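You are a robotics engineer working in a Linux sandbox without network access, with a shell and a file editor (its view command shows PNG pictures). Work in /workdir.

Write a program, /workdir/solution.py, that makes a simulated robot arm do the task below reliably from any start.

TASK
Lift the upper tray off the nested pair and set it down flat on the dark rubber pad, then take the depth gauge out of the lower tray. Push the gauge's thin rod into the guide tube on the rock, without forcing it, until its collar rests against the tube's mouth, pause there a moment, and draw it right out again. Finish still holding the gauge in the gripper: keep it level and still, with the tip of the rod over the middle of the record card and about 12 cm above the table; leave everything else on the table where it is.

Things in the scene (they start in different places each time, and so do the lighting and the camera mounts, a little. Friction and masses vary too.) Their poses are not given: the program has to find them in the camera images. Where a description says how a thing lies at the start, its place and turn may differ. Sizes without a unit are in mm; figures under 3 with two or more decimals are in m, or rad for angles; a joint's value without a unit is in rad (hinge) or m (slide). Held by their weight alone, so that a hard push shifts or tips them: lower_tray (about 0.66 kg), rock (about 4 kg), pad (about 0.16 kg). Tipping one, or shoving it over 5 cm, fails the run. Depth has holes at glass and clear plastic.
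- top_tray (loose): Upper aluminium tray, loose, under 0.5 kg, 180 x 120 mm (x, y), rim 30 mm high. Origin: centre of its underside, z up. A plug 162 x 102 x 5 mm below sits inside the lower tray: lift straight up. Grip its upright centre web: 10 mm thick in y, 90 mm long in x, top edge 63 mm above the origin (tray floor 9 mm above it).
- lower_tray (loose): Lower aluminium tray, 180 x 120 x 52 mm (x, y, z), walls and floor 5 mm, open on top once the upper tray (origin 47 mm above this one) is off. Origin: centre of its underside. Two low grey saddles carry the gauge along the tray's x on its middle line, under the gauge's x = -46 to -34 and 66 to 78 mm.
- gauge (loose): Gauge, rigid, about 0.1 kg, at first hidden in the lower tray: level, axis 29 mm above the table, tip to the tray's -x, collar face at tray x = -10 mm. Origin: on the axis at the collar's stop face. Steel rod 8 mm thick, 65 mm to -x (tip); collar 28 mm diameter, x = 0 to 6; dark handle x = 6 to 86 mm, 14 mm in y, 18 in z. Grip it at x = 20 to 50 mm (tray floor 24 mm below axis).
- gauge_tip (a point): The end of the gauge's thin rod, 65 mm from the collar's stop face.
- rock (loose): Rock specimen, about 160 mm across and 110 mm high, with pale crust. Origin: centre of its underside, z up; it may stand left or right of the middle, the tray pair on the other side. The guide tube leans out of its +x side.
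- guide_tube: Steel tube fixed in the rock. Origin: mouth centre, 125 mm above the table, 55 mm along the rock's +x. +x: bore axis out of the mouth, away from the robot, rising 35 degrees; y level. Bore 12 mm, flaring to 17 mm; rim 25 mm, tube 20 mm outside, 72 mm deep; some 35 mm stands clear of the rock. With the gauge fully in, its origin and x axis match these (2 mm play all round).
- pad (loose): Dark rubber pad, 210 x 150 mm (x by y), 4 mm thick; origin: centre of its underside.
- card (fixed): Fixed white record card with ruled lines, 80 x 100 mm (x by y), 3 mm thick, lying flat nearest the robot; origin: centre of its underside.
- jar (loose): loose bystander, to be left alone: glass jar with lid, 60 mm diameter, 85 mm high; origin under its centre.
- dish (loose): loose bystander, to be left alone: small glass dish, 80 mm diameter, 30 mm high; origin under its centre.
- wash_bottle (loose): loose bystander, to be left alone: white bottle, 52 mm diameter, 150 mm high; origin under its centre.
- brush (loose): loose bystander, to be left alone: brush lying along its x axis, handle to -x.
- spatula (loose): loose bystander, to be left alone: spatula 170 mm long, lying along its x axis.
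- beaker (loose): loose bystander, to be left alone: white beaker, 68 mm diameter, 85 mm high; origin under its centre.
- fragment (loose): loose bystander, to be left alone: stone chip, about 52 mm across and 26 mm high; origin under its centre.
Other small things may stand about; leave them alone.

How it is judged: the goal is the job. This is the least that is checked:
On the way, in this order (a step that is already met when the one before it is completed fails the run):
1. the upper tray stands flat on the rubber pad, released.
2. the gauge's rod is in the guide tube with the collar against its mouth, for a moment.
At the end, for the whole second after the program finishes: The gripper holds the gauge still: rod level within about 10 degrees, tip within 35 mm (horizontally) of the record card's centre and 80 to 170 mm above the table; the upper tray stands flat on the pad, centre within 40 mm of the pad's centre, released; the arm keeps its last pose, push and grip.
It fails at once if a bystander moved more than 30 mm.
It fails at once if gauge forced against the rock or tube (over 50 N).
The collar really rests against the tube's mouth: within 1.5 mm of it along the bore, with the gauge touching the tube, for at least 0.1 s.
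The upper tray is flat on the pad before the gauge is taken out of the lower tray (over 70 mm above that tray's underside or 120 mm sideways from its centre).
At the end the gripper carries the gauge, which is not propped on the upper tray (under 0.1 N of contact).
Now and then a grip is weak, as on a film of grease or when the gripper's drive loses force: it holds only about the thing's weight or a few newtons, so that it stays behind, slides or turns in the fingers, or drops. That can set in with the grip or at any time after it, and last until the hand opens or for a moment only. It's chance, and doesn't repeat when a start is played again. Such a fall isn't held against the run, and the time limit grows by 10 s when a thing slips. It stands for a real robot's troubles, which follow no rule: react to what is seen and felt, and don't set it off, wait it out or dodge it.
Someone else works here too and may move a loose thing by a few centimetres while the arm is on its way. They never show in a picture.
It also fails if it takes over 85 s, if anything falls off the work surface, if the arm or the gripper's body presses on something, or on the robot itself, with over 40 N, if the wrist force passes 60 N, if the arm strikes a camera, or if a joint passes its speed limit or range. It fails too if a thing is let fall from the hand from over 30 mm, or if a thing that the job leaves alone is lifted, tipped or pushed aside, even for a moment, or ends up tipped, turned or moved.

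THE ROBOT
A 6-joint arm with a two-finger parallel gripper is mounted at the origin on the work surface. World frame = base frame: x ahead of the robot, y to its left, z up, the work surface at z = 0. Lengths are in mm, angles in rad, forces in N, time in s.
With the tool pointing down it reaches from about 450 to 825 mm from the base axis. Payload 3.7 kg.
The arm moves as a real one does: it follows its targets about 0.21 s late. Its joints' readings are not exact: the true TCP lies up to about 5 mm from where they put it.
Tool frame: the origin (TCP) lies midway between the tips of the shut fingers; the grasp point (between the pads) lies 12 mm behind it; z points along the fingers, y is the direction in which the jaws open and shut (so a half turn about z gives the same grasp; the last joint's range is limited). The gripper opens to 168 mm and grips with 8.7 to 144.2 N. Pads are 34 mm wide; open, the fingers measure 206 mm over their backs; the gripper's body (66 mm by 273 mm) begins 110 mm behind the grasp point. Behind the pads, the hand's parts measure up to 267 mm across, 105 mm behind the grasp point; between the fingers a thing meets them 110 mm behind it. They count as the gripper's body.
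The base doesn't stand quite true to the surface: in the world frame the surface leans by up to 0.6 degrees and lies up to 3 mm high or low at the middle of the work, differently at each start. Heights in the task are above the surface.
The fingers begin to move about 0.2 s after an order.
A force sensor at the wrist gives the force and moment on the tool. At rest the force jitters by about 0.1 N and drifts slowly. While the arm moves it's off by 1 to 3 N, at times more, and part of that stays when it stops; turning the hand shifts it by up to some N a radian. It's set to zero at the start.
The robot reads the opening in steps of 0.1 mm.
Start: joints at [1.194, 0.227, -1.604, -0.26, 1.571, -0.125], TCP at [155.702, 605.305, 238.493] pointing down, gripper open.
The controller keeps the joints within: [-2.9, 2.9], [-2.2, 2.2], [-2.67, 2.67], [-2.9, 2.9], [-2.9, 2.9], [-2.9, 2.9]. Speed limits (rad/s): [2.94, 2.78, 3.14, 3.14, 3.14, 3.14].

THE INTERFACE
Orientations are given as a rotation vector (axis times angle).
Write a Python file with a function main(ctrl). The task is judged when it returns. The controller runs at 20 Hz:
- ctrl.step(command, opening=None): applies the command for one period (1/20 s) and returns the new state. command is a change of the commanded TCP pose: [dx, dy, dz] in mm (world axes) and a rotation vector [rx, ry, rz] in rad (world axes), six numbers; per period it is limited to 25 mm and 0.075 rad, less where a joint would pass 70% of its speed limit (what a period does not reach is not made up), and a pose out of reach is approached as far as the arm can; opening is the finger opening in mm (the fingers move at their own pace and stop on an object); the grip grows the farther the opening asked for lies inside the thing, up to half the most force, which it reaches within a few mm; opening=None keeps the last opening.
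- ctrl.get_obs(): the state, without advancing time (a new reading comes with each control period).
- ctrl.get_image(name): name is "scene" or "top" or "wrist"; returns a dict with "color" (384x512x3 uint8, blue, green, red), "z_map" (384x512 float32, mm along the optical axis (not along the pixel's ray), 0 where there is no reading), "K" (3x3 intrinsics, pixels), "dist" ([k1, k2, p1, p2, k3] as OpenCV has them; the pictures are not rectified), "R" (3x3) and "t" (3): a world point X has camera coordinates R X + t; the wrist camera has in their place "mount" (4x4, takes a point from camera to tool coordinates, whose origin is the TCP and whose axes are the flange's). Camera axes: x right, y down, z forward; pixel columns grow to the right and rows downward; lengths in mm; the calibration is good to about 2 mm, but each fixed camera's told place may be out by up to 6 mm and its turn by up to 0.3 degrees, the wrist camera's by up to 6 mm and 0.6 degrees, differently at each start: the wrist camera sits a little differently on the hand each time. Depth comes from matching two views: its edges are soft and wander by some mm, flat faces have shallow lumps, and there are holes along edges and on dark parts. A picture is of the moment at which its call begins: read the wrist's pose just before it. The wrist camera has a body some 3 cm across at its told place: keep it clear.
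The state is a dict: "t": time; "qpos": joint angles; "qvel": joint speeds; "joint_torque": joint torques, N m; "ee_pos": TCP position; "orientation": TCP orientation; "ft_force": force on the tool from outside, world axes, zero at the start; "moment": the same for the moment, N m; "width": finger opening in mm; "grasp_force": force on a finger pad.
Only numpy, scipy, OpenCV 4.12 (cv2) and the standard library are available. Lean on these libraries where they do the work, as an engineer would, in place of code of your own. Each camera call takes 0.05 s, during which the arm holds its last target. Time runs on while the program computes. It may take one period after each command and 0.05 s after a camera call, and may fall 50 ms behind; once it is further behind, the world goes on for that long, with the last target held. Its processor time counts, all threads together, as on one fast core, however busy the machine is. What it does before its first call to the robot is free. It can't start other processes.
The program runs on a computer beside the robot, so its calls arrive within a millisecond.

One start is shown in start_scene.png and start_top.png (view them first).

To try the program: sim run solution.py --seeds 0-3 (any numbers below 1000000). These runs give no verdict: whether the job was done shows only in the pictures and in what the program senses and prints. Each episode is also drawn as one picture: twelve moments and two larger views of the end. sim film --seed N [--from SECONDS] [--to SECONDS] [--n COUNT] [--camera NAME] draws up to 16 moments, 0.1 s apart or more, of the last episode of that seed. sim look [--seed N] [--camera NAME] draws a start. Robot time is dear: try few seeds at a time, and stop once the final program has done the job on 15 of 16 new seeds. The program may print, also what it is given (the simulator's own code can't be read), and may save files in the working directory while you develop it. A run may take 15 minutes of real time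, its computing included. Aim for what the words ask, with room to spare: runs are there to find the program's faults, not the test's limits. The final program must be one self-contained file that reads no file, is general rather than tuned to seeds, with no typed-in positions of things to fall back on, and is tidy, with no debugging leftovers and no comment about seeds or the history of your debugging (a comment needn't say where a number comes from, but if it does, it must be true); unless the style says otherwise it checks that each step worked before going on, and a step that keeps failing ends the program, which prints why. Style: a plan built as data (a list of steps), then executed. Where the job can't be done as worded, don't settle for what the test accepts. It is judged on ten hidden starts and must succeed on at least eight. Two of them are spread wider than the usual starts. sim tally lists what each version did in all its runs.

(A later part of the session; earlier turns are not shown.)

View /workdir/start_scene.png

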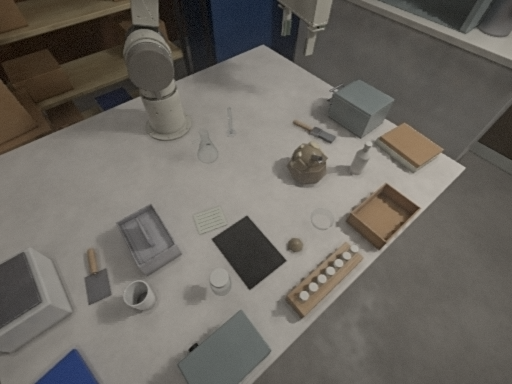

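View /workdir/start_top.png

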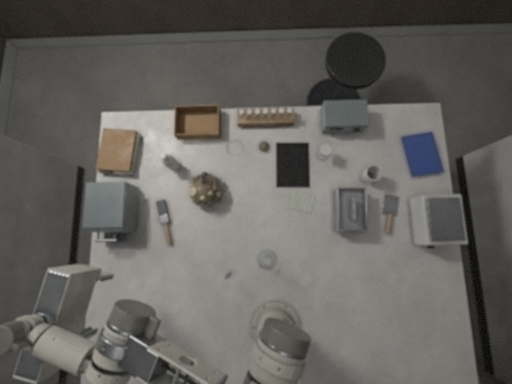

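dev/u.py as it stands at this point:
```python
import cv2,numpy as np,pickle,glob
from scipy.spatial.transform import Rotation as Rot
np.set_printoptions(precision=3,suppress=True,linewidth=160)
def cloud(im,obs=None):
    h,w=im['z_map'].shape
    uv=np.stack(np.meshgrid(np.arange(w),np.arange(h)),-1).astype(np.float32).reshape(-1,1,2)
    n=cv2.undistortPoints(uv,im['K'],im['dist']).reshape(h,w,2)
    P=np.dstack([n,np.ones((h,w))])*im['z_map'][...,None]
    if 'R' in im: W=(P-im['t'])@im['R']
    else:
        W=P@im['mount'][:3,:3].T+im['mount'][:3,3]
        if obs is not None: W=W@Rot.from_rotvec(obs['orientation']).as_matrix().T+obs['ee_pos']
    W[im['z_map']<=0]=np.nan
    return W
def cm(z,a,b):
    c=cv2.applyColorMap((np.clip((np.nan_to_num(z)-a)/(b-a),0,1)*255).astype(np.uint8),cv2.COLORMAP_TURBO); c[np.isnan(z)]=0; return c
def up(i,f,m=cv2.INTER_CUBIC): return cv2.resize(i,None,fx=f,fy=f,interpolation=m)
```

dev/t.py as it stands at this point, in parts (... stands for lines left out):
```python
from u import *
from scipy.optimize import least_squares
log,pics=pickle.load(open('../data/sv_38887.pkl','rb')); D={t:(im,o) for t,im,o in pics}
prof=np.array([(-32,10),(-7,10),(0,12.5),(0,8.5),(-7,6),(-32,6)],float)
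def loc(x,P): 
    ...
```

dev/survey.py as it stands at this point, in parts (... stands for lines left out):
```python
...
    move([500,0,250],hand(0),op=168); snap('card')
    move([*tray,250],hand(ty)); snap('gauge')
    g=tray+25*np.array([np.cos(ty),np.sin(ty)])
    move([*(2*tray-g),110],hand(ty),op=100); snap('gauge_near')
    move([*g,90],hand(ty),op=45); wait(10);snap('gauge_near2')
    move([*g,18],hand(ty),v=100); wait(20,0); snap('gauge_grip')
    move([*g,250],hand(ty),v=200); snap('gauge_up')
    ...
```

```bash
cd /workdir; cat > solution.py <<'E'
"""Unstack the trays, sound the rock's guide tube with the depth gauge, show the gauge over the card.

The job is the list PLAN at the end of this file. Every step checks its own result and raises
StepFailed if it did not work; the plan says from which step to carry on in that case.
The fixed cameras give rough places, the wrist camera exact ones, the force sensor the contacts.
Lengths are in mm, angles in rad, forces in N, times in s; poses are 4x4 matrices.
"""
from collections import Counter, namedtuple
from itertools import product

import cv2
import numpy as np
from numpy.linalg import inv, norm
from scipy import ndimage
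from scipy.optimize import least_squares
from scipy.spatial import cKDTree
from scipy.spatial.transform import Rotation

# The robot.
PERIOD = 0.05
SHOULDER_HEIGHT, SHOULDER_OFFSET = 309.6, 78.0
UPPER_ARM, FOREARM, WRIST_LINK, TOOL_LENGTH = 334.6, 325.7, 230.2, 313.4
GRASP_POINT = 12.0                  # behind the TCP
PAD_FRONT, PAD_LENGTH = 16.0, 62.0  # the finger pads' faces that the wrist camera sees
VIEW_HEIGHT = 230.0                 # TCP height for travelling and for looking round

# The job.
WEB_TOP, WEB_GRIP_DEPTH, PLUG_DEPTH, PAD_THICKNESS = 63.0, 32.0, 5.0, 4.0
ROD_LENGTH = 65.0
MOUTH_HEIGHT, MOUTH_OFFSET, TUBE_RISE = 125.0, 55.0, np.radians(35)
STANDOFF = 12.0                     # from the rod's tip to the mouth before going in
SEAT_FORCE = 5.0
FINAL_HEIGHT = 120.0


class StepFailed(Exception):
    """A step did not achieve what it is for."""


class Slipped(StepFailed):
    """The thing in the hand is gone or no longer held well."""


def require(condition, complaint, failure=StepFailed):
    if not condition:
        raise failure(complaint)


# ---------------------------------------------------------------- geometry

def frame(position=(0, 0, 0), yaw=0.0, rise=0.0, roll=0.0):
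    """Pose whose x axis heads along yaw and climbs by rise."""
    pose = np.eye(4)
    pose[:3, :3] = Rotation.from_euler("ZYX", [yaw, -rise, roll]).as_matrix()
    pose[:3, 3] = position
    return pose


def hand_down(position, yaw=0.0):
    return frame(position, yaw, roll=np.pi)


def raised(pose, height):
    return frame([0, 0, height]) @ pose


def at_height(pose, z):
    return raised(pose, z - pose[2, 3])


def turned(pose, rotvec):
    """The pose turned in place about world axes."""
    result = pose.copy()
    result[:3, :3] = Rotation.from_rotvec(rotvec).as_matrix() @ pose[:3, :3]
    return result


def transform(pose, points):
    return np.asarray(points) @ pose[:3, :3].T + pose[:3, 3]


def yaw_of(pose):
    return np.arctan2(pose[1, 0], pose[0, 0])


def rise_of(pose):
    return np.arcsin(np.clip(pose[2, 0], -1, 1))


def bearing(point):
    return np.arctan2(point[1], point[0])


def wrap(angle, period=2 * np.pi):
    return (angle + period / 2) % period - period / 2


def distance(a, b):
    return norm(a[:3, 3] - b[:3, 3])


def rotation_between(a, b):
    return Rotation.from_matrix(b[:3, :3] @ a[:3, :3].T).as_rotvec()


def facing(pose, yaw):
    """The pose, or its half turn about z, whichever heads nearer to yaw."""
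    return pose if abs(wrap(yaw_of(pose) - yaw)) < np.pi / 2 else pose @ frame(yaw=np.pi)


def box_distance(points, centre, half):
    q = np.abs(points - centre) - half
    return norm(np.maximum(q, 0), axis=-1) + np.minimum(q.max(axis=-1), 0)


def axial_radial(points):
    return np.column_stack([points[:, 0], np.hypot(points[:, 1], points[:, 2])])


def arm_shape(pose):
    """Where a TCP pose puts the first wrist joint (out from and above the shoulder), and joint 6."""
    axis = pose[:3, 2]
    wrist = pose[:3, 3] - TOOL_LENGTH * axis
    base = bearing(wrist) - np.arcsin(min(1, SHOULDER_OFFSET / norm(wrist[:2])))
    link = np.cross(axis, [-np.sin(base), np.cos(base), 0])
    link /= norm(link)
    joint = wrist - WRIST_LINK * link
    return (joint @ [np.cos(base), np.sin(base), 0], joint[2] - SHOULDER_HEIGHT,
            np.arctan2(link @ pose[:3, 1], link @ pose[:3, 0]))


def elbow_angle(pose):
    out, up, _ = arm_shape(pose)
    cosine = (out ** 2 + up ** 2 - UPPER_ARM ** 2 - FOREARM ** 2) / (2 * UPPER_ARM * FOREARM)
    return np.arccos(np.clip(cosine, -1, 1))


def reach_margin(pose):
    """Positive if the arm is neither folded tight nor stretched and joint 6 is within its range."""
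    out, up, twist = arm_shape(pose)
    return min(out - 175, UPPER_ARM + FOREARM - 8 - np.hypot(out, up), 500 * (2.85 - abs(twist)))


def within_reach(pose):
    """The pose moved in or out from the base as little as it takes to reach it with ease."""
    outward = np.r_[pose[:2, 3], 0] / norm(pose[:2, 3])
    options = (frame(outward * shift) @ pose for shift in sorted(range(-300, 300, 10), key=abs))
    return next((option for option in options if reach_margin(option) > 25), pose)


# ---------------------------------------------------------------- shapes

def tray_surface(points):
    floor = box_distance(points, [0, 0, -6], [90, 60, 15])
    web = box_distance(points, [0, 0, 36], [45, 5, 27])
    folded = np.column_stack([np.abs(points[:, :2]), points[:, 2]])
    ends = box_distance(folded, [88, 0, 15], [2, 60, 15])
    sides = box_distance(folded, [0, 58, 15], [90, 2, 15])
    return np.min([floor, web, ends, sides], axis=0)


def gauge_surface(points, width=14.0):
    """width: of the handle in y; it is 18 if the gauge has rolled onto its side."""
    section = axial_radial(points)
    rod = box_distance(section, [-ROD_LENGTH / 2, 0], [ROD_LENGTH / 2, 4])
    collar = box_distance(section, [3, 0], [3, 14])
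    handle = box_distance(points, [46, 0, 0], [40, width / 2, 16 - width / 2])
    return np.min([rod, collar, handle], axis=0)


def tube_surface(points):
    """Distance to the part of the tube that a camera above it can see."""
    profile = np.array([(-37, 10), (-6, 10), (0, 12.5), (0, 8.5), (-6, 6)])
    edges = np.diff(profile, axis=0)
    offsets = axial_radial(points)[:, None] - profile[:-1]
    along = np.clip((offsets * edges).sum(-1) / (edges ** 2).sum(-1), 0, 1)
    return norm(offsets - along[..., None] * edges, axis=-1).min(axis=1)


# Points of each shape that a view from above should show.
TRAY_MARKS = [(x, y, z) for x in range(-10, 41, 10) for y, z in ((0, WEB_TOP), (-42, 9), (42, 9))]
HANDLE_MARKS = [(x, y, 9) for x in range(20, 81, 10) for y in (-3, 3)] + [(3, y, 12.6) for y in (-6, 6)]
ROD_MARKS = [(x, 0, 4) for x in range(-60, -10, 4)]
TUBE_MARKS = ([(x, y, 7.1) for x in range(-32, -7, 4) for y in (-7.1, 7.1)]
              + [(0, 10 * np.sin(a), 10 * np.cos(a)) for a in np.arange(0, 6.2, 0.52)])


def fit_shape(surface, points, guess, free, gates):
    """Refine a pose so that the points near the surface lie on it.

    free: indices into (x, y, z, yaw, rise, roll); yaw is about the parent frame's z.
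    gates: how near a point must be to take part, round after round.
    """
    def posed(values):
        change = np.zeros(6)
        change[list(free)] = values
        change[3:] /= 50
        return turned(guess, [0, 0, change[3]]) @ frame(change[:3], 0, *change[4:])

    def residuals(values, subset):
        return surface(transform(inv(posed(values)), subset))

    values = np.zeros(len(free))
    points = points[np.abs(residuals(values, points)) < 2 * gates[0]]
    for gate in gates:
        near = points[np.abs(residuals(values, points)) < gate]
        if len(near) < 30:
            break
        values = least_squares(residuals, values, args=(near[::1 + len(near) // 1500],),
                               loss="cauchy", f_scale=gate / 3, ftol=1e-4, max_nfev=15).x
    return posed(values)


def share_seen(marks, pose, points, tolerance=2.5):
    """The share of a shape's marks that have a measured point on them."""
    marks = transform(pose, marks)
    near = points[((points > marks.min(0) - 5) & (points < marks.max(0) + 5)).all(axis=1)]
    return np.mean(cKDTree(near).query(marks)[0] < tolerance) if len(near) else 0.0


def hand_clearance(pose, opening, points):
    """Gaps from the gripper's body (camera included) and from its fingers to the points."""
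    local = transform(inv(pose), points)
    local[:, 1] = np.abs(local[:, 1])
    body = np.minimum(box_distance(local, [0, 0, -177], [33, 137, 60]),
                      box_distance(local, [70, 0, -221], [50, 22, 22]))
    fingers = box_distance(local, [0, opening / 2 + 9.5, -60], [17, 9.5, 60])
    strays = 6
    return np.partition(body, strays)[strays], np.partition(fingers, strays)[strays]


# ---------------------------------------------------------------- seeing

class View:
    """A picture as points with their brightness, in the world and (wrist camera) in the tool frame."""

    rays = {}

    def __init__(self, name, image, hand=None, mount_error=0):
        depth = image["z_map"]
        if name not in self.rays:
            pixels = np.indices(depth.shape)[::-1].reshape(2, -1).T.astype(np.float32)
            flat = cv2.undistortPoints(pixels[:, None].copy(), image["K"], image["dist"])[:, 0]
            self.rays[name] = np.column_stack([flat, np.ones(len(flat))])
        jump = (cv2.dilate(depth, np.ones((3, 3)))
                - cv2.erode(np.where(depth > 0, depth, np.float32(1e4)), np.ones((3, 3))))
        valid = ((depth > 0) & (jump < 0.08 * depth)).ravel()
        seen = self.rays[name][valid] * depth.reshape(-1, 1)[valid]
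        self.grey = cv2.cvtColor(image["color"], cv2.COLOR_BGR2GRAY)
        self.valid = valid
        if hand is None:
            self.points = (seen - image["t"]) @ image["R"]
        else:
            self.hand = hand
            self.tool_points = transform(image["mount"], seen) - mount_error
            self.points = transform(hand, self.tool_points)
        self.plane = self.fit_table()
        self.heights = self.points[:, 2] - self.table_z(self.points[:, :2])

    def fit_table(self):
        points = self.points[::23]
        points = points[(np.abs(points[:, 2]) < 25) & (norm(points[:, :2], axis=1) < 950)]
        require(len(points) > 50, "the table is not in sight")
        design = np.column_stack([points[:, :2], np.ones(len(points))])
        plane = np.array([0, 0, np.median(points[:, 2])])
        for gate in (10, 5, 3, 2, 1.5):
            near = np.abs(design @ plane - points[:, 2]) < gate
            plane = np.linalg.lstsq(design[near], points[near, 2], rcond=None)[0]
        return plane

    def table_z(self, xy):
        return xy @ self.plane[:2] + self.plane[2]

    def between(self, low, high):
        return (self.heights > low) & (self.heights < high)

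    def around(self, pose, radius):
        return norm(self.points[:, :2] - pose[:2, 3], axis=1) < radius


class Grid:
    """A square piece of the table, in cells, in which patterns are searched for."""

    def __init__(self, centre, half, cell):
        self.corner, self.cell, self.size = np.asarray(centre[:2]) - half, cell, int(2 * half / cell)

    def cells(self, points):
        index = np.floor((points[:, :2] - self.corner) / self.cell).astype(int)
        inside = ((index >= 0) & (index < self.size)).all(axis=1)
        return index[inside] @ [self.size, 1], inside

    def place(self, index):
        return self.corner + (np.asarray(index) + 0.5) * self.cell

    def mean(self, points, values):
        """Mean of the values in each cell; 0 where nothing was seen."""
        cells, inside = self.cells(points)
        total = np.bincount(cells, values[inside], self.size ** 2)
        count = np.bincount(cells, minlength=self.size ** 2)
        return (total / np.maximum(count, 1)).reshape(self.size, -1).astype(np.float32)

    def relief(self, view, ceiling):
        """Greatest height below the ceiling in each cell; unseen cells copy their nearest neighbour."""
        low = view.between(-10, ceiling)
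        cells, inside = self.cells(view.points[low])
        top = np.full(self.size ** 2, -10.0)
        np.maximum.at(top, cells, view.heights[low][inside])
        top = top.reshape(self.size, -1)
        nearest = ndimage.distance_transform_edt(top == -10, return_distances=False, return_indices=True)
        return top[tuple(nearest)].astype(np.float32)

    def search(self, pattern, radius, yaws, count=1):
        """The best matches as (score, pose at z = 0).

        pattern: pairs of a map and a region(x, y) of the thing over which that map should be 1.
        """
        steps = np.arange(-(radius // self.cell), radius // self.cell + 1) * self.cell
        u, v = np.meshgrid(steps, steps, indexing="ij")
        scores = np.zeros((len(yaws), self.size, self.size), np.float32)
        for score, yaw in zip(scores, yaws):
            x, y = u * np.cos(yaw) + v * np.sin(yaw), v * np.cos(yaw) - u * np.sin(yaw)
            for layer, region in pattern:
                kernel = region(x, y).astype(np.float32)
                score += cv2.filter2D(layer.astype(np.float32), -1, kernel / kernel.sum(),
                                      borderType=cv2.BORDER_CONSTANT) / len(pattern)
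        best = scores.max(axis=0)
        peaks = np.argwhere(best == ndimage.maximum_filter(best, 7))
        peaks = peaks[np.argsort(-best[tuple(peaks.T)])[:count]]
        return [(best[i, j], frame([*self.place((i, j)), 0], yaws[scores[:, i, j].argmax()]))
                for i, j in peaks]


def rectangle(length, width):
    return lambda x, y: (np.abs(x) <= length / 2) & (np.abs(y) <= width / 2)


def border(length, width, band):
    inner, outer = rectangle(length, width), rectangle(length + 2 * band, width + 2 * band)
    return lambda x, y: outer(x, y) & ~inner(x, y)


def ring(inner, outer):
    return lambda x, y: (np.hypot(x, y) >= inner) & (np.hypot(x, y) <= outer)


def half_turn(step_degrees):
    return np.radians(np.arange(-90, 90, step_degrees))


def ridges(relief, cells):
    """How far each cell stands above its surroundings, for things narrower than so many cells."""
    return cv2.morphologyEx(relief, cv2.MORPH_TOPHAT,
                            cv2.getStructuringElement(cv2.MORPH_ELLIPSE, (cells, cells)))


WORKSPACE = Grid((300, 0), 630, 6)


def spot_tray_pair(view):
    def layer(low, high):
        return WORKSPACE.mean(view.points, view.between(low, high))

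    pattern = [(layer(45, 82), rectangle(165, 105)), (layer(80, 122), rectangle(80, 7)),
               (layer(-15, 30), border(205, 145, 14))]
    (score, pose), = WORKSPACE.search(pattern, 150, half_turn(7.5))
    require(score > 0.55, "the pair of trays is not in sight")
    return pose


def spot_tube(view, grid=WORKSPACE):
    """Rough pose of the tube's mouth: the highest spot of the round, high thing that is the rock."""
    def layer(low, high):
        return grid.mean(view.points, 2.0 * view.between(low, high) - view.between(-15, 145))

    pattern = [(layer(85, 145), ring(0, 45)), (layer(25, 105), ring(55, 66)), (layer(-15, 30), ring(86, 100))]
    (score, rock), = grid.search(pattern, 102, [0.0])
    require(score > 0.35, "the rock is not in sight")
    crest = view.points[view.around(rock, 72) & ~view.around(rock, 30) & view.between(105, 145)]
    require(len(crest) > 5, "the guide tube is not in sight")
    peak = np.median(crest[crest[:, 2] > np.sort(crest[:, 2])[-3] - 5], axis=0)[:2]
    mouth = frame([*peak, view.table_z(peak) + MOUTH_HEIGHT], bearing(peak - rock[:2, 3]))
    return mouth @ frame([7, 0, 0], rise=TUBE_RISE)


def spot_pad(views, near=None):
    """The pad is dark and low, the table round it bright and low; hidden parts count for neither."""
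    grid = WORKSPACE if near is None else Grid(near[:2, 3], 220, 4)
    yaws = half_turn(7.5) if near is None else yaw_of(near) + np.radians(np.arange(-20, 21, 2))
    dark = 0
    for view in views:
        low, grey = view.between(-12, 12), view.grey.ravel()[view.valid]
        sign = np.where(grey < 0.47 * np.median(grey[low]), 1.0, -1.0)
        dark += grid.mean(view.points[low], sign[low]) / len(views)
    pattern = [(1.5 * dark, rectangle(210, 150)), (-0.5 * dark, border(210, 150, 14))]
    (score, pose), = grid.search(pattern, 152, yaws)
    require(score > 0.15, "the rubber pad is not in sight")
    return pose


def spot_card(view):
    """The card is a low step with thin dark lines on it. Returns (score, pose)."""
    grid = Grid(view.hand[:2, 3], 300, 3)
    low = view.between(-3, 6)
    lines = cv2.morphologyEx(view.grey, cv2.MORPH_BLACKHAT, np.ones((5, 5))).ravel()[view.valid]
    paper = lines.astype(float) + view.grey.ravel()[view.valid]
    bright = paper > 0.5 * np.median(paper[low])
    step = grid.mean(view.points, low * np.where(bright, np.clip(view.heights / 1.5 - 1, -1, 1), -1))
    ruled = cv2.dilate(grid.mean(view.points, low & bright & (lines > 0.12 * paper)), np.ones((5, 5))) > 0.2
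    pattern = [(step, rectangle(76, 96)), (-step, border(84, 104, 10)), (ruled, rectangle(60, 80))]
    return grid.search(pattern, 84, half_turn(10))[0]


def locate_tray(view, near):
    """The upper tray, wherever it lies about the given place: found by its web, then fitted."""
    grid = Grid(near[:2, 3], 180, 2.5)
    relief = grid.relief(view, min(view.hand[2, 3] - 10, 170))
    ridge = ridges(relief, 15)
    pattern = [(ridge > 30, rectangle(86, 7)), (ridge < 15, border(116, 44, 14))]
    found = []
    for score, guess in grid.search(pattern, 85, half_turn(5), count=3):
        floor = view.points[view.around(guess, 42) & view.between(8, 110)]
        floor = floor[np.abs(transform(inv(guess), floor)[:, 1]) > 20]
        if score < 0.75 or len(floor) < 50:
            continue
        local = transform(inv(guess), floor)
        slope_x, slope_y, level = least_squares(
            lambda c: local[:, :2] @ c[:2] + c[2] - local[:, 2], [0, 0, np.median(local[:, 2])],
            loss="soft_l1").x
        guess = guess @ frame([0, 0, level], 0, np.arctan(slope_x), np.arctan(slope_y)) @ frame([0, 0, -9])
        points = view.points[view.around(guess, 120) & view.between(8, 170)]
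        pose = fit_shape(tray_surface, points[::3], guess, range(6), (8, 3))
        found.append((share_seen(TRAY_MARKS, pose, points, 3.5), pose))
        if found[-1][0] > 0.9:
            break
    share, pose = max(found, key=lambda item: item[0], default=(0, None))
    require(share > 0.72, "the upper tray is not in sight")
    return pose


def locate_gauge(view, near):
    """The gauge, wherever it lies about the given place: found by its outline, then fitted."""
    grid = Grid(near[:2, 3], 190, 2.5)
    ceiling = min(view.hand[2, 3] - 8, 170)
    ridge = np.where(ridges(grid.relief(view, ceiling), 13) > 5, 1, -1)
    pattern = [(ridge, lambda x, y: rectangle(151, 6)(x - 10.5, y) | rectangle(80, 13)(x - 46, y)
                | rectangle(6, 28)(x - 3, y)),
               (-ridge, lambda x, y: (border(72, 14, 6)(x + 32.5, y) & (x < -5))
                | (border(88, 22, 5)(x - 46, y) & (x > 11)))]
    found = []
    for score, guess in grid.search(pattern, 100, np.radians(np.arange(-180, 180, 4)), count=4):
        points = view.points[view.around(guess, 110) & view.between(3, ceiling)]
        x, y, z = transform(inv(guess), points).T
        handle = rectangle(60, 6)(x - 46, y)
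        if handle.sum() < 30:
            continue
        slope, level = np.polyfit(x[handle], z[handle], 1)
        guess = guess @ frame([0, 0, level], rise=np.arctan(slope)) @ frame([0, 0, -9])
        pose = fit_shape(gauge_surface, points[np.abs(y) < 16], guess, range(5), (5, 2.5))
        share = min(share_seen(HANDLE_MARKS, pose, points), share_seen(ROD_MARKS, pose, points, 3))
        found.append((share + score, pose))
    quality, pose = max(found, key=lambda item: item[0], default=(0, None))
    return pose if quality > 1.25 else None


def locate_gauge_in_tube(view, tube):
    """The gauge if it is sticking out of the tube, otherwise None."""
    points = view.points[view.around(tube, 150) & view.between(110, view.hand[2, 3] - 8)]
    along, off_axis = axial_radial(transform(inv(tube), points)).T
    handle = along[(off_axis < 16) & (along > 10) & (along < 155)]
    if len(handle) < 200:
        return None
    guess = tube @ frame([np.percentile(handle, 99) - 86, 0, 0])
    pose = fit_shape(gauge_surface, points, guess, range(5), (9, 5, 2.5))
    return pose if share_seen(HANDLE_MARKS, pose, points, 3) > 0.7 else None


def locate_tube(view, near):
    """Exact pose of the tube's mouth, or None if this view does not show it well."""
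    points = view.points[view.around(near, 85) & view.between(100, 141)]
    crest = points[points[:, 2] > view.table_z(near[:2, 3]) + MOUTH_HEIGHT + 4]
    for _ in range(3):
        if len(crest) < 20:
            return None
        nearest = crest[norm(crest - near[:3, 3], axis=1).argmin()]
        cluster = norm(crest - nearest, axis=1) < 24
        peak, crest = crest[cluster].mean(axis=0), crest[~cluster]
        barrel = points[(norm(points - peak, axis=1) < 32) & (points[:, 2] > peak[2] - 13)]
        for yaw in (bearing(peak - barrel.mean(axis=0)), yaw_of(near)):
            guess = frame(peak, yaw) @ frame([9, 0, -6.5], rise=TUBE_RISE)
            pose = fit_shape(tube_surface, points, guess, range(4), (6, 3, 2))
            if share_seen(TUBE_MARKS, pose, points, 2) > 0.8:
                return pose
    return None


def locate_held_gauge(view, expected, width):
    """The gauge's pose in the tool frame, or None. Between the pads it can only slide and pitch."""
    points = view.tool_points
    points = points[(np.abs(points[:, 1]) < 4) & (points[:, 2] > -85) & (norm(points, axis=1) < 125)]
    marks = [(x, 0, 16 - width / 2) for x in range(22, 83, 6)] + [(3, 0, 14)] * 3
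    grasp = frame([0, 0, -GRASP_POINT])
    best_share, best = 0.8, None
    for swing, slide in product((0, 0.25, -0.25, 0.5, -0.5, 0.75, -0.75, 1.0, 1.25), (0, -10, 10, -22, -34)):
        guess = grasp @ frame(rise=-swing) @ inv(grasp) @ expected @ frame([slide, 0, 0])
        if share_seen(marks, guess, points, 12) < 0.7:
            continue
        pose = fit_shape(lambda p: gauge_surface(p, width), points, guess, (0, 2, 4), (10, 4, 2))
        share = share_seen(marks, pose, points, 2)
        if share > best_share:
            best_share, best = share, pose
        if share == 1:
            break
    return best


# ---------------------------------------------------------------- moving

class Arm:
    """Guarded moves, the gripper and the cameras."""

    def __init__(self, ctrl):
        self.ctrl = ctrl
        self.state = ctrl.get_obs()
        self.target = self.pose
        self.mount_error = np.zeros(3)
        self.held_width = None

    @property
    def pose(self):
        return turned(frame(self.state["ee_pos"]), self.state["orientation"])

    @property
    def force(self):
        return np.asarray(self.state["ft_force"])

    def command(self, target, opening=None):
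        change = np.r_[target[:3, 3] - self.target[:3, 3], rotation_between(self.target, target)]
        self.state = self.ctrl.step(change, opening)
        self.target = target

    def check_hold(self):
        if self.held_width is not None and self.state["width"] < self.held_width - 5:
            self.held_width = None
            raise Slipped("the fingers have lost their load")

    def rest(self, seconds):
        """Hold still; returns the mean force meanwhile."""
        forces = []
        for _ in range(round(seconds / PERIOD)):
            self.command(self.target)
            forces.append(self.force)
        self.check_hold()
        return np.mean(forces, axis=0)

    def settle(self):
        for count in range(20):
            before = self.pose
            self.command(self.target)
            if count >= 3 and distance(before, self.pose) < 0.15:
                break
        if distance(self.target, self.pose) > 6:
            self.target = self.pose  # the controller has cut a command short
        self.check_hold()

    def move(self, goal, speed=400, stop_force=None, settle=True):
        """Go to the goal, swinging round the base on long moves. True if stopped by a contact.

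        Without a stop_force no contact is expected, and a hard one fails the step.
        """
        start, turn = self.target, rotation_between(self.target, goal)
        a, b = start[:3, 3], goal[:3, 3]
        spin = wrap(bearing(b) - bearing(a)) + arm_shape(goal)[2] - arm_shape(start)[2]
        tilt = rotation_between(start, turned(goal, [0, 0, -spin]))

        def along(s):
            pose = turned(turned(start, s * tilt), [0, 0, s * spin])
            pose[:3, 3] = a + s * (b - a)
            if norm((b - a)[:2]) > 150:
                pose[:2, 3] *= ((1 - s) * norm(a[:2]) + s * norm(b[:2])) / norm(pose[:2, 3])
            return pose

        samples = [along(s) for s in np.linspace(0, 1, 7)]
        length = sum(map(distance, samples, samples[1:]))
        bend = 6 * np.abs(np.diff([elbow_angle(pose) for pose in samples])).max()
        cruise = max(length / speed, np.hypot(norm(tilt), spin) / 1.0, bend / 1.5)
        ramp = min(0.15 + speed / 1200, 0.1 + np.sqrt(cruise * speed / 1200))
        times = np.arange(PERIOD / 2, max(cruise, ramp) + ramp, PERIOD)
        pace = np.sin(np.pi / 2 * np.minimum(np.minimum(times, times[::-1]) / ramp, 1)) ** 2
        unloaded = self.force
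        for s in np.r_[np.cumsum(pace) / pace.sum(), np.ones(3 if stop_force else 0)]:
            self.command(along(s))
            self.check_hold()
            if norm(self.force - unloaded) > (stop_force or 30):
                self.recoil()
                require(stop_force, "the hand ran into something")
                return True
        if settle:
            self.settle()
        return False

    def recoil(self):
        """Take back the distance by which the target runs ahead of the arm."""
        back = self.pose[:3, 3] - self.target[:3, 3]
        parts = int(norm(back) // 20) + 1
        for _ in range(parts):
            self.command(frame(back / parts) @ self.target)
        self.settle()

    def rise_to(self, z, speed=300):
        if self.target[2, 3] < z - 1:
            self.move(at_height(self.target, z), speed, settle=False)

    def look(self, name="wrist"):
        self.state = self.ctrl.get_obs()
        hand = self.pose if name == "wrist" else None
        return View(name, self.ctrl.get_image(name), hand, self.mount_error)

    def look_down_on(self, place, yaw, opening=120, z=VIEW_HEIGHT):
        """Take the empty hand over a place, above everything on the table, and look."""
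        self.rise_to(VIEW_HEIGHT - 40)
        self.command(self.target, opening)
        self.move(within_reach(hand_down([*place[:2], z], yaw)))
        return self.look()

    def open(self, opening):
        self.held_width = None
        for _ in range(30):
            self.command(self.target, opening)
            if abs(self.state["width"] - opening) < 3:
                break

    def grip(self, narrowest, widest):
        for _ in range(30):
            before = self.state["width"]
            self.command(self.target, 0)
            width = self.state["width"]
            if width < widest and abs(width - before) < 0.05:
                break
        self.rest(0.1)
        require(narrowest < width < widest, f"the fingers stopped at {width:.1f} mm")
        require(self.state["grasp_force"] > 30, "the grip is weak")
        self.held_width = width


# ---------------------------------------------------------------- the steps

class Job:
    """The arm and what is known of the scene."""

    def __init__(self, ctrl):
        self.arm = Arm(ctrl)
        self.overview = None  # the top camera's view at the start
        self.tray = self.lower_tray = self.pad = self.card = self.gauge = self.tube = None
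        self.held = None      # pose of the held thing in the tool frame

    def report(self, text):
        print(f"{self.arm.state['t']:5.1f} s  {text}")


def calibrate_wrist_camera(job):
    """The open fingers are at a known place: where they seem to be gives the mount's error."""
    arm = job.arm
    points = arm.look().tool_points
    errors = []
    for side in (-1, 1):
        x, y, z = (points * [1, side, 1] - [0, arm.state["width"] / 2, 0]).T
        finger = (np.abs(x) < 30) & (np.abs(y - 10) < 22) & (z > -50) & (z < -20)
        require(finger.sum() > 200, "the wrist camera does not show the fingers")
        inner = np.percentile(y[finger], 5)
        pad = (y > inner + 2) & (y < inner + 7)
        front = np.median(x[finger & pad & (x > np.percentile(x[finger], 95) - 3)])
        end = pad & (y > inner + 4) & (np.abs(x - front + 5) < 2.5) & (z > -80) & (z < -45)
        require(end.sum() > 20, "the wrist camera does not show the finger pads")
        errors.append([front - PAD_FRONT, side * inner, np.median(z[end]) + PAD_LENGTH])
    error = np.mean(errors, axis=0)
    require(norm(error) < 15, "the fingers are not where the wrist camera should see them")
    arm.mount_error = error
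    job.report(f"wrist camera is off by {np.round(error, 1)} mm")


def survey(job):
    job.overview = view = job.arm.look("top")
    job.tray = spot_tray_pair(view)
    job.pad = spot_pad([view])
    job.tube = spot_tube(view)


def grip_tray(job):
    arm = job.arm
    opening = 50
    if arm.state["width"] < opening - 5:
        arm.open(opening)
    heading = bearing(job.tray[:2, 3]) / 2
    view = arm.look_down_on(job.tray[:2, 3], yaw_of(facing(job.tray, heading)), 80)
    job.tray = facing(locate_tray(view, job.tray), heading)
    on_web = hand_down([0, 0, WEB_TOP - WEB_GRIP_DEPTH])
    for _ in range(3):
        before = job.tray
        arm.move(job.tray @ raised(on_web, WEB_GRIP_DEPTH + 22))
        job.tray = facing(locate_tray(arm.look(), job.tray), yaw_of(before))
        if distance(before, job.tray) < 8:
            break
    else:
        raise StepFailed("the tray does not stay put")
    if job.lower_tray is None:
        job.lower_tray = job.tray
    if job.tray[2, 2] > np.cos(0.05):
        job.tray = frame(job.tray[:3, 3], yaw_of(job.tray))
    arm.command(arm.target, opening)
    require(not arm.move(job.tray @ on_web, 80, stop_force=10), "the fingers met something above the web")
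    arm.grip(8, 12.5)
    job.held = inv(on_web)


def check_held_tray(job):
    """Measure the tray in the hand anew; returns the view and how far the tray has slid."""
    view = job.arm.look()
    points = view.tool_points[(view.tool_points[:, 2] > -45) & (norm(view.tool_points, axis=1) < 135)]
    web = points[(np.abs(points[:, 1]) < 3) & (np.abs(points[:, 0]) < 15) & (points[:, 2] < 0)]
    require(len(web) > 20, "the tray is not in the hand", Slipped)
    guess = at_height(job.held, np.median(web[:, 2]) + WEB_TOP)
    pose = fit_shape(tray_surface, points[::9], guess, (0, 2, 4), (12, 4))
    slid, job.held = distance(pose, job.held), pose
    return view, slid


def carry_height(job, start, goal):
    """Height at which the tray's underside clears everything on its way."""
    view = job.overview
    way = np.linspace(start[:2, 3], goal[:2, 3], 12)
    way *= (np.linspace(norm(way[0]), norm(way[-1]), 12) / norm(way, axis=1))[:, None]
    others = view.between(45, 200) & ~view.around(job.lower_tray, 105)
    points, heights = view.points[others], view.heights[others]
    yaws = yaw_of(start) + np.linspace(0, wrap(yaw_of(goal) - yaw_of(start), np.pi), 12)
    swept = np.any([rectangle(220, 160)(*transform(inv(frame([*place, 0], yaw)), points)[:, :2].T)
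                    for place, yaw in zip(way[2:], yaws[2:])], axis=0)
    return heights[swept].max(initial=55) + PLUG_DEPTH + 22


def carry_tray(job):
    arm = job.arm
    try:
        height = carry_height(job, job.tray, job.pad)
        arm.move(raised(arm.target, 14), 60)
        _, slid = check_held_tray(job)
        if slid > 5:
            arm.move(raised(arm.target, -14), 20, stop_force=4)
            raise Slipped("the tray slides in the fingers")
        arm.rise_to(max(height, job.tray[2, 3] + 30) + WEB_TOP - WEB_GRIP_DEPTH, 150)
        for _ in range(3):
            before = job.pad
            arm.move(at_height(facing(job.pad, yaw_of(arm.target) / 2), height) @ inv(job.held), 280)
            job.pad = spot_pad([arm.look("top"), arm.look("scene")], job.pad)
            if distance(before, job.pad) < 15:
                job.pad = before
                break
    finally:
        job.tray = arm.pose @ job.held


def set_tray_down(job):
    arm = job.arm
    try:
        view, _ = check_held_tray(job)
        seat = at_height(facing(job.pad, yaw_of(arm.target)),
                         view.table_z(job.pad[:2, 3]) + PAD_THICKNESS + PLUG_DEPTH) @ inv(job.held)
        landed = (arm.move(raised(seat, 7), 90, stop_force=7)
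                  or arm.move(raised(seat, -10), 10, stop_force=3))
        require(landed or check_held_tray(job)[1] > 3, "the tray did not touch down")
    finally:
        job.tray = arm.pose @ job.held
    arm.open(45)


def check_tray_on_pad(job):
    view = job.arm.look_down_on(job.tray[:2, 3], yaw_of(job.arm.target))
    job.tray = locate_tray(view, job.tray)
    job.pad = spot_pad([view], job.pad)
    offset = norm(job.tray[:2, 3] - job.pad[:2, 3])
    gap = job.tray[2, 3] - view.table_z(job.tray[:2, 3]) - PAD_THICKNESS - PLUG_DEPTH
    tilt = np.degrees(np.arccos(job.tray[2, 2]))
    finding = f"tray is {offset:.1f} mm off the pad's centre, {gap:.1f} mm above it, tilted {tilt:.1f} deg"
    require(offset < 22 and abs(gap) < 3 and tilt < 2, finding)
    job.report(finding)


def find_card(job):
    """Look along the near edge of the arm's reach, between the trays and the rock."""
    middle = (bearing(job.lower_tray[:2, 3]) + bearing(job.tube[:2, 3])) / 4
    for angle in middle + np.array([0, 0.35, -0.35]):
        view = job.arm.look_down_on(520 * np.array([np.cos(angle), np.sin(angle)]), angle, 168, 250)
        score, job.card = spot_card(view)
        if score > 0.6:
            return
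    raise StepFailed("the record card is not in sight")


def choose_gauge_grip(job, view):
    """The grip (hand pose, opening) with room for the hand now and for the arm at the tube.

    Fingers leaning towards the tip leave the hand less tilted, and the arm less folded, at the tube.
    """
    gauge = job.gauge
    below_hand = view.between(-5, 200) & (view.tool_points[:, 2] > 6) & view.around(gauge, 260)
    points = view.points[below_hand & (view.around(gauge, 90) | (view.heights > 80))][::3]
    points = points[gauge_surface(transform(inv(gauge), points)) > 4]
    overview = job.overview
    tall = overview.between(118, 200) & overview.around(gauge, 260) & ~overview.around(gauge, 70)
    points = np.vstack([points, np.column_stack([overview.points[tall, :2], overview.heights[tall]])])

    def preference(option):
        lean, roll, along, lift, opening = option
        return abs(lean - 15) / 10 + abs(roll) / 4 + abs(along - 34) / 10 + lift / 3 + (40 - opening) / 20

    best_cost, best = np.inf, None
    options = product((15, 8, 0, 25, -10), (0, -8, 8, -16, 16), (34, 47), (0, 4, 7), (40, 27))
    for option in sorted(options, key=preference):
        if preference(option) >= best_cost:
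            break
        lean, roll, along, lift, opening = option
        grip = (frame([along, 0, lift], roll=np.radians(roll)) @ frame(rise=-np.radians(lean))
                @ hand_down([0, 0, -GRASP_POINT]))
        body, fingers = hand_clearance(gauge @ grip, opening, points)
        reach = reach_margin(gauge @ grip)
        reach_at_tube = reach_margin(job.tube @ frame(roll=-np.radians(roll)) @ grip)
        cost = (preference(option) + max(0, 14 - body) + 3 * max(0, 3 - fingers)
                + max(0, 10 - reach) + max(0, 40 - reach_at_tube) / 10)
        if cost < best_cost and min(body, fingers + 1, reach) > 0:
            best_cost, best = cost, (grip, opening)
    require(best is not None, "the hand has no room at the gauge")
    return best


def find_gauge(job):
    """Look where the gauge should be, then round about. Returns the view and how to measure it again."""
    arm = job.arm
    last = job.lower_tray if job.gauge is None else job.gauge
    by_tube = job.gauge is not None and norm(last[:2, 3] - job.tube[:2, 3]) < 130
    yaw = yaw_of(facing(last, bearing(last[:2, 3]) / 2))
    for shift in ((0, 0), (0, 160), (140, 0), (0, -160), (-140, 0)):
        place = frame([*shift, 0]) @ last
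        view = arm.look_down_on(place[:2, 3], yaw, 150, VIEW_HEIGHT + 30 * by_tube)
        methods = [lambda v: locate_gauge_in_tube(v, job.tube)] if by_tube else []
        for method in methods + [lambda v: locate_gauge(v, v.hand)]:
            gauge = method(view)
            if gauge is not None:
                job.gauge = gauge
                return view, method
    raise StepFailed("the gauge is not in sight")


def grip_gauge(job):
    arm = job.arm
    if arm.held_width is not None:
        lay_gauge_down(job)
    if arm.state["width"] < 30:
        arm.open(36)
    view, locate = find_gauge(job)
    for _ in range(3):
        before = job.gauge
        grip, opening = choose_gauge_grip(job, view)
        hover = job.gauge @ grip @ frame([0, 0, -65])
        arm.command(arm.target, 70)
        if norm(hover[:2, 3] - arm.target[:2, 3]) > 70 or norm(rotation_between(hover, arm.target)) > 0.5:
            arm.move(at_height(hover, max(hover[2, 3], arm.target[2, 3] - 50)), settle=False)
        arm.move(hover, 300)
        close_view = arm.look()
        arm.command(arm.target, opening)
        gauge = locate(close_view)
        require(gauge is not None, "lost sight of the gauge")
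        job.gauge = gauge
        if distance(before, gauge) < 6:
            break
        view = close_view
    else:
        raise StepFailed("the gauge does not stay put")
    arm.open(opening)
    blocked = (arm.move(gauge @ grip @ frame([0, 0, -28]), 120, stop_force=8, settle=False)
               or arm.move(gauge @ grip, 45, stop_force=8))
    require(not blocked or distance(arm.pose, gauge @ grip) < 5, "the fingers met something above the gauge")
    arm.grip(12, 20)
    job.held = inv(grip) @ frame(roll=-np.arcsin(grip[2, 1]))


def check_held_gauge(job):
    """Measure the gauge in the hand anew; returns how far its tip has shifted."""
    arm = job.arm
    pose = locate_held_gauge(arm.look(), job.held, 14 if arm.state["width"] < 16 else 18)
    require(pose is not None, "the gauge is not where it should be in the hand", Slipped)
    tip = frame([-ROD_LENGTH, 0, 0])
    shift, job.held = distance(pose @ tip, job.held @ tip), pose
    along, _, above = transform(inv(pose), [0, 0, -GRASP_POINT])
    require(-0.6 < rise_of(pose) < 0.22 and 22 < along < 75 and above < 11,
            "the gauge has shifted too far in the fingers", Slipped)
    return shift


def lift_gauge(job):
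    arm = job.arm
    gripped_at = arm.target
    if distance(job.gauge, job.tube) < ROD_LENGTH and abs(rise_of(job.gauge) - TUBE_RISE) < 0.2:
        draw_rod_out(job)
        return
    arm.move(raised(gripped_at, 12), 60)
    try:
        require(check_held_gauge(job) < 6, "the gauge slides in the fingers", Slipped)
    except Slipped:
        arm.move(gripped_at, 30, stop_force=6)
        arm.open(36)
        raise
    arm.rise_to(175, 250)


def lay_gauge_down(job):
    """Lay a badly held gauge on a bare part of the table, as level as the arm can hold it."""
    arm, view = job.arm, job.overview
    bare = WORKSPACE.mean(view.points, view.between(-8, 8) & ~view.around(job.pad, 115)) > 0.5
    room = ndimage.distance_transform_edt(ndimage.median_filter(bare, 3)) * WORKSPACE.cell
    places = WORKSPACE.place(np.argwhere(room > 40))
    cost = (norm(places - arm.pose[:2, 3], axis=1) / 10 - np.minimum(room[room > 40], 105)
            + np.maximum(np.abs(norm(places, axis=1) - 560) - 100, 0) * 2)
    place = places[cost.argmin()]
    for rise in sorted(np.arange(-1.5, 1.5, 0.1), key=abs):
        hand = frame([*place, 0], bearing(place), rise) @ inv(job.held)
        if hand[2, 2] < -0.75 and reach_margin(raised(hand, 30)) > 0:
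            break
    ends = transform(hand @ job.held, [(-ROD_LENGTH, 0, -4), (3, 0, -14), (86, 0, -9)])
    hand = raised(hand, -min(ends[:, 2].min(), hand[2, 3] - 17 * abs(hand[2, 0])))
    arm.rise_to(hand[2, 3] + 150)
    arm.move(raised(hand, 150), 250, settle=False)
    if not arm.move(raised(hand, 14), 150, stop_force=8):
        arm.move(raised(hand, -10), 15, stop_force=4)
    job.gauge = arm.pose @ job.held
    arm.open(36)


def find_tube(job):
    """Look at the tube from either side of the held gauge until two views agree."""
    arm = job.arm
    height = 152 + max(15, transform(job.held, [-ROD_LENGTH, 0, 0])[2] + 4)
    if norm(arm.target[:2, 3] - job.tube[:2, 3]) > 250:
        job.tube = spot_tube(arm.look("top"), Grid(job.tube[:2, 3], 240, 6))
    arm.rise_to(height)
    previous = None
    first = np.sign(transform(inv(job.tube), arm.target[:3, 3])[1]) or 1
    for side in first * np.array([1, -1, 1, -1, 2, -2]):
        over = frame([*job.tube[:2, 3], height], yaw_of(job.tube))
        arm.move(within_reach(over @ hand_down([-48, 32 * side, 0])), 280)
        tube = locate_tube(arm.look(), job.tube)
        if tube is None:
            continue
        job.tube = tube
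        if previous is not None:
            turn = wrap(yaw_of(previous) - yaw_of(tube))
            if distance(previous, tube) < 3 and abs(turn) < 0.1:
                job.tube = frame((tube + previous)[:3, 3] / 2, yaw_of(tube) + turn / 2, TUBE_RISE)
                job.report(f"two views of the tube agree to {distance(previous, tube):.1f} mm "
                           f"and {abs(np.degrees(turn)):.1f} deg")
                return
        previous = tube
    raise StepFailed("no two views of the guide tube agree")


def rod_depth(job):
    """How far the rod's tip is inside the tube's mouth."""
    return -transform(inv(job.tube) @ job.arm.pose @ job.held, [-ROD_LENGTH, 0, 0])[0]


def slide_in_bore(job, speed, unloaded):
    """One period inwards along the bore, giving way sideways. Returns the force in the tube's axes."""
    arm, axes = job.arm, job.tube[:3, :3]
    sideways = ((arm.force - unloaded) @ axes)[1:]
    give = np.clip(0.03 * np.sign(sideways) * np.maximum(np.abs(sideways) - 0.8, 0), -0.3, 0.3)
    arm.command(frame(axes @ [-speed * PERIOD, *give]) @ arm.target)
    arm.check_hold()
    return (arm.force - unloaded) @ axes


def line_up_rod(job):
    arm = job.arm
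    ready = job.tube @ frame([ROD_LENGTH + STANDOFF, 0, 0])
    check_held_gauge(job)
    arm.move(raised(ready, 32) @ inv(job.held), 250, settle=False)
    for _ in range(3):
        require(not arm.move(ready @ inv(job.held), 90, stop_force=8), "something is in front of the tube")
        if check_held_gauge(job) < 1.5:
            lag = (ready @ inv(job.held) - arm.pose)[:3, 3]
            arm.command(frame(lag) @ arm.target)
            return
    raise Slipped("the gauge keeps turning in the fingers")


def push_rod_in(job):
    """Slowly through the mouth, briskly along the bore, slowly onto the collar; then pause there."""
    arm = job.arm
    unloaded = arm.rest(0.3)
    peak = 0
    for _ in range(300):
        depth = rod_depth(job)
        speed = 22 if depth < -8 or 8 < depth < ROD_LENGTH - 9 else 7 if depth < 30 else 4
        force = slide_in_bore(job, speed, unloaded)
        peak = max(peak, norm(force))
        if force[0] > SEAT_FORCE - 1.5 * (depth > ROD_LENGTH - 3) or norm(force) > 14 or depth > ROD_LENGTH + 6:
            break
    if rod_depth(job) > ROD_LENGTH - 4:
        pushes = []
        for _ in range(24):
            force = slide_in_bore(job, np.clip(0.4 * (SEAT_FORCE - force[0]), -3, 1), unloaded)
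            peak = max(peak, norm(force))
            pushes.append(force[0])
        shift = check_held_gauge(job)
        pressed = min(pushes[-10:]) > 1.5 or shift > 2
        if pressed and abs(rod_depth(job) - ROD_LENGTH) < 3.5:
            job.report(f"collar rests on the mouth with {np.mean(pushes[-10:]):.1f} N, "
                       f"rod {rod_depth(job):.1f} mm in, peak force {peak:.1f} N")
            return
    else:
        arm.recoil()
    depth = rod_depth(job)
    draw_rod_out(job, unloaded)
    raise StepFailed(f"the collar did not come to rest (rod {depth:.1f} mm in)")


def draw_rod_out(job, unloaded=None):
    arm = job.arm
    if unloaded is None:
        arm.move(frame(job.tube[:3, 0] * 3) @ arm.target, 20)
        unloaded = arm.rest(0.1)
    for _ in range(2):
        for count in range(120):
            if rod_depth(job) < -STANDOFF:
                break
            force = slide_in_bore(job, -min(45, 8 * (count + 1)), unloaded)
            if norm(force) > 18:
                arm.recoil()
                raise StepFailed("the rod sticks in the tube")
        arm.settle()
        check_held_gauge(job)
        if rod_depth(job) < -STANDOFF / 2:
            return
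    raise Slipped("the rod does not follow the hand out of the tube")


def hold_over_card(job):
    arm, view = job.arm, job.overview
    card = job.card[:2, 3]
    tall = view.points[view.between(80, 200) & view.around(job.card, 300)]

    def gauge_at(yaw):
        return frame([*card, FINAL_HEIGHT], yaw) @ frame([ROD_LENGTH, 0, 0])

    def room(yaw):
        local = transform(inv(gauge_at(yaw)), tall)[:, :2]
        return min(box_distance(local, [40, 0], [46, 26]).min(initial=50),
                   reach_margin(gauge_at(yaw) @ inv(job.held)))

    goal = gauge_at(max(bearing(card) + np.array([0, 0.3, -0.3, 0.6, -0.6, 0.9, -0.9]), key=room))
    arm.move(raised(arm.target, 30), 200, settle=False)
    arm.move(raised(goal, 60) @ inv(job.held), 280, settle=False)
    for _ in range(3):
        require(not arm.move(goal @ inv(job.held), 120, stop_force=8), "something is in the way over the card")
        shift = check_held_gauge(job)
        arm.rest(0.5)
        if shift < 4 and check_held_gauge(job) < 1.5:
            require(arm.state["grasp_force"] > 30, "the grip has gone weak", Slipped)
            gauge = arm.pose @ job.held
            tip = transform(gauge, [-ROD_LENGTH, 0, 0])
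            job.report(f"tip is {norm(tip[:2] - card):.1f} mm from the card's centre, {tip[2]:.0f} mm up, "
                       f"rod {np.degrees(rise_of(gauge)):.1f} deg off level")
            return
    raise Slipped("the gauge does not keep still in the fingers")


# ---------------------------------------------------------------- the plan

Step = namedtuple("Step", "action if_failed if_slipped tries")

PLAN = [
    Step(calibrate_wrist_camera, calibrate_wrist_camera, None, 3),
    Step(survey, survey, None, 3),
    Step(grip_tray, grip_tray, grip_tray, 4),
    Step(carry_tray, carry_tray, grip_tray, 3),
    Step(set_tray_down, set_tray_down, grip_tray, 3),
    Step(check_tray_on_pad, grip_tray, None, 3),
    Step(find_card, find_card, None, 2),
    Step(grip_gauge, grip_gauge, grip_gauge, 4),
    Step(lift_gauge, grip_gauge, grip_gauge, 3),
    Step(find_tube, find_tube, grip_gauge, 3),
    Step(line_up_rod, find_tube, grip_gauge, 3),
    Step(push_rod_in, find_tube, grip_gauge, 4),
    Step(draw_rod_out, draw_rod_out, grip_gauge, 3),
    Step(hold_over_card, hold_over_card, grip_gauge, 3),
]


def main(ctrl):
    cv2.setNumThreads(1)
    job = Job(ctrl)
    actions = [step.action for step in PLAN]
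    failures = Counter()
    index = 0
    while index < len(PLAN):
        step = PLAN[index]
        name = step.action.__name__.replace("_", " ")
        try:
            step.action(job)
            job.report(f"done: {name}")
            index += 1
        except StepFailed as failure:
            job.report(f"FAILED: {name}: {failure}")
            failures[index] += 1
            if failures[index] >= step.tries:
                job.report(f"giving up: '{name}' failed {step.tries} times")
                return
            if index > actions.index(grip_gauge):
                job.gauge = job.arm.pose @ job.held
            index = actions.index(step.if_slipped if isinstance(failure, Slipped) else step.if_failed)
E
cat > dev/tail.py <<'E'


_main = main
def main(ctrl):
    import pickle, time, traceback
    class P:
        def __init__(s):
            s.f=open('/workdir/data/run_%d.pkl'%(time.time()*1e4%1e9),'wb'); print(s.f.name); s.job=None
        def put(s,*a): pickle.dump(a,s.f); s.f.flush()
        def get_obs(s): return ctrl.get_obs()
        def step(s,c,opening=None):
            o=ctrl.step(c,opening); s.put('step',c,opening,o); return o
        def get_image(s,n):
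            o=ctrl.get_obs(); im=ctrl.get_image(n); s.put('img',n,im,o,[f.name for f in traceback.extract_stack()[-6:-2]]); return im
    p=P()
    old=Job.report
    def report(j,t):
        old(j,t); p.put('rep',t,j.arm.state['t'],{k:v for k,v in vars(j).items() if isinstance(v,np.ndarray)},j.arm.mount_error)
    Job.report=report
    _main(p)
E
cat > dev/go.sh <<'E'
cd /workdir; cat solution.py $2 dev/tail.py > dev/logged.py; sim run dev/logged.py --seeds $1 | tee dev/last.txt
python3 - <<'P'
import re,os
for s,f in re.findall(r'seed (\d+): .*?(/workdir/data/run_\d+\.pkl)',open('/workdir/dev/last.txt').read(),re.S): os.replace(f,'/workdir/data/s%s.pkl'%s)
P
E
cat >> dev/u.py <<'E'
import sys,time; sys.path.insert(0,'/workdir'); sys.dont_write_bytecode=True
import solution as S
cv2.setNumThreads(1)
def hp(o): return S.turned(S.frame(o['ee_pos']),o['orientation'])
def V(n,im,o,e=0):
    S.View.rays.clear(); return S.View(n,im,hp(o) if n=='wrist' else None,e)
def ps(p): return None if p is None else '%s ypr %s'%(np.round(p[:3,3],1),np.round(Rot.from_matrix(p[:3,:3]).as_euler('ZYX',degrees=True),1))
def load(s):
    f=open('/workdir/data/s%s.pkl'%s,'rb');r=[]
    try:
        while 1: r.append(pickle.load(f))
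    except Exception: return r
E
cd dev; cat > t.py <<'E'
from u import *
log,pics=pickle.load(open('../data/sv_38887.pkl','rb')); D={t:(im,o) for t,im,o in pics}
d=pickle.load(open(glob.glob('../data/probe*')[0],'rb'))
def T(n,f,*a):
    t=time.process_time(); r=f(*a); print(n,'%.2fs'%(time.process_time()-t),ps(r) if not isinstance(r,tuple) else (r[0],ps(r[1]))); return r
class C:
    def __init__(s,im,o): s.im,s.o=im,o
    def get_obs(s): return s.o
    def get_image(s,n): return s.im
for im,o in ((d['wrist'],d['obs']),D['start']):
    S.View.rays.clear(); j=S.Job(C(im,o)); S.calibrate_wrist_camera(j)
e=j.arm.mount_error
for t in ('start','tray','rock3'): print(S.arm_shape(hp(D[t][1])),S.elbow_angle(hp(D[t][1])),D[t][1]['qpos'])
for top,sc in ((d['top'],d['scene']),(D['top'][0],D['scene'][0])):
    v=V('top',top,None); tr=T('pair',S.spot_tray_pair,v); tu=T('tube',S.spot_tube,v); pad=T('pad',S.spot_pad,[v]); T('pad',S.spot_pad,[v],pad);T('pad sc',S.spot_pad,[V('scene',sc,None)],pad)
W=lambda t:V('wrist',*D[t],e)
t=time.process_time();w=W('tray');t1=time.process_time();S.View('wrist',D['tray'][0],np.eye(4)@w.hand,e);print(t1-t,time.process_time()-t1)
for t in ('tray','tray_near'): T(t,S.locate_tray,W(t),tr)
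T('tray on pad',S.locate_tray,W('pad'),pad);T('pad',S.spot_pad,[W('pad')],pad)
T('card',S.spot_card,W('card'));T('nocard',S.spot_card,W('tray'));T('nocard',S.spot_card,W('pad'))
for t in ('pad','tray','rock0','gauge_near','gauge_near2','gauge'): w=W(t);g=T(t,S.locate_gauge,w,w.hand)
j.gauge=g;j.tube=tu;j.overview=v;t=time.process_time();gr=S.choose_gauge_grip(j,w);print(ps(gr[0]),gr[1],time.process_time()-t)
for t in ('rock0','rock1','rock2'): T(t,S.locate_tube,W(t),tu)
E
OMP_NUM_THREADS=1 python3 t.py
```

```text
  0.0 s  wrist camera is off by [-3.4  0.5 -5.8] mm
  0.1 s  wrist camera is off by [-2.6 -4.9 -5.3] mm
(np.float64(390.0142940957063), np.float64(241.80730373426218), np.float64(0.1251038274464368)) 1.605010111092368 [ 1.194  0.227 -1.605 -0.26   1.571 -0.125]
(np.float64(402.4580310645356), np.float64(254.35586173071636), np.float64(0.7278522381826047)) 1.53118336644321 [-0.656  0.255 -1.531 -0.216  1.572 -0.728]
(np.float64(262.51853790777335), np.float64(-3.6283480388676708), np.float64(0.13633937856591602)) 2.324185110645805 [ 0.474  0.453 -2.324 -1.871  1.678 -0.136]
pair 0.16s [453. 297.   0.] ypr [-30.   0.   0.]
tube 0.04s [ 673.  -227.8  125.6] ypr [ 10. -35.   0.]
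pad 0.10s [663.  87.   0.] ypr [0. 0. 0.]
pad 0.05s [669.  89.   0.] ypr [0. 0. 0.]
Traceback (most recent call last):
  File "/workdir/dev/t.py", line 15, in <module>
    v=V('top',top,None); tr=T('pair',S.spot_tray_pair,v); tu=T('tube',S.spot_tube,v); pad=T('pad',S.spot_pad,[v]); T('pad',S.spot_pad,[v],pad);T('pad sc',S.spot_pad,[V('scene',sc,None)],pad)
                                                                                                                                               ~^^^^^^^^^^^^^^^^^^^^^^^^^^^^^^^^^^^^^^^^^^^^^^
  File "/workdir/dev/t.py", line 5, in T
    t=time.process_time(); r=f(*a); print(n,'%.2fs'%(time.process_time()-t),ps(r) if not isinstance(r,tuple) else (r[0],ps(r[1]))); return r
                             ~^^^^
  File "/workdir/solution.py", line 396, in spot_pad
    require(score > 0.15, "the rubber pad is not in sight")
    ~~~~~~~^^^^^^^^^^^^^^^^^^^^^^^^^^^^^^^^^^^^^^^^^^^^^^^^
  File "/workdir/solution.py", line 46, in require
    raise failure(complaint)
solution.StepFailed: the rubber pad is not in sight
```

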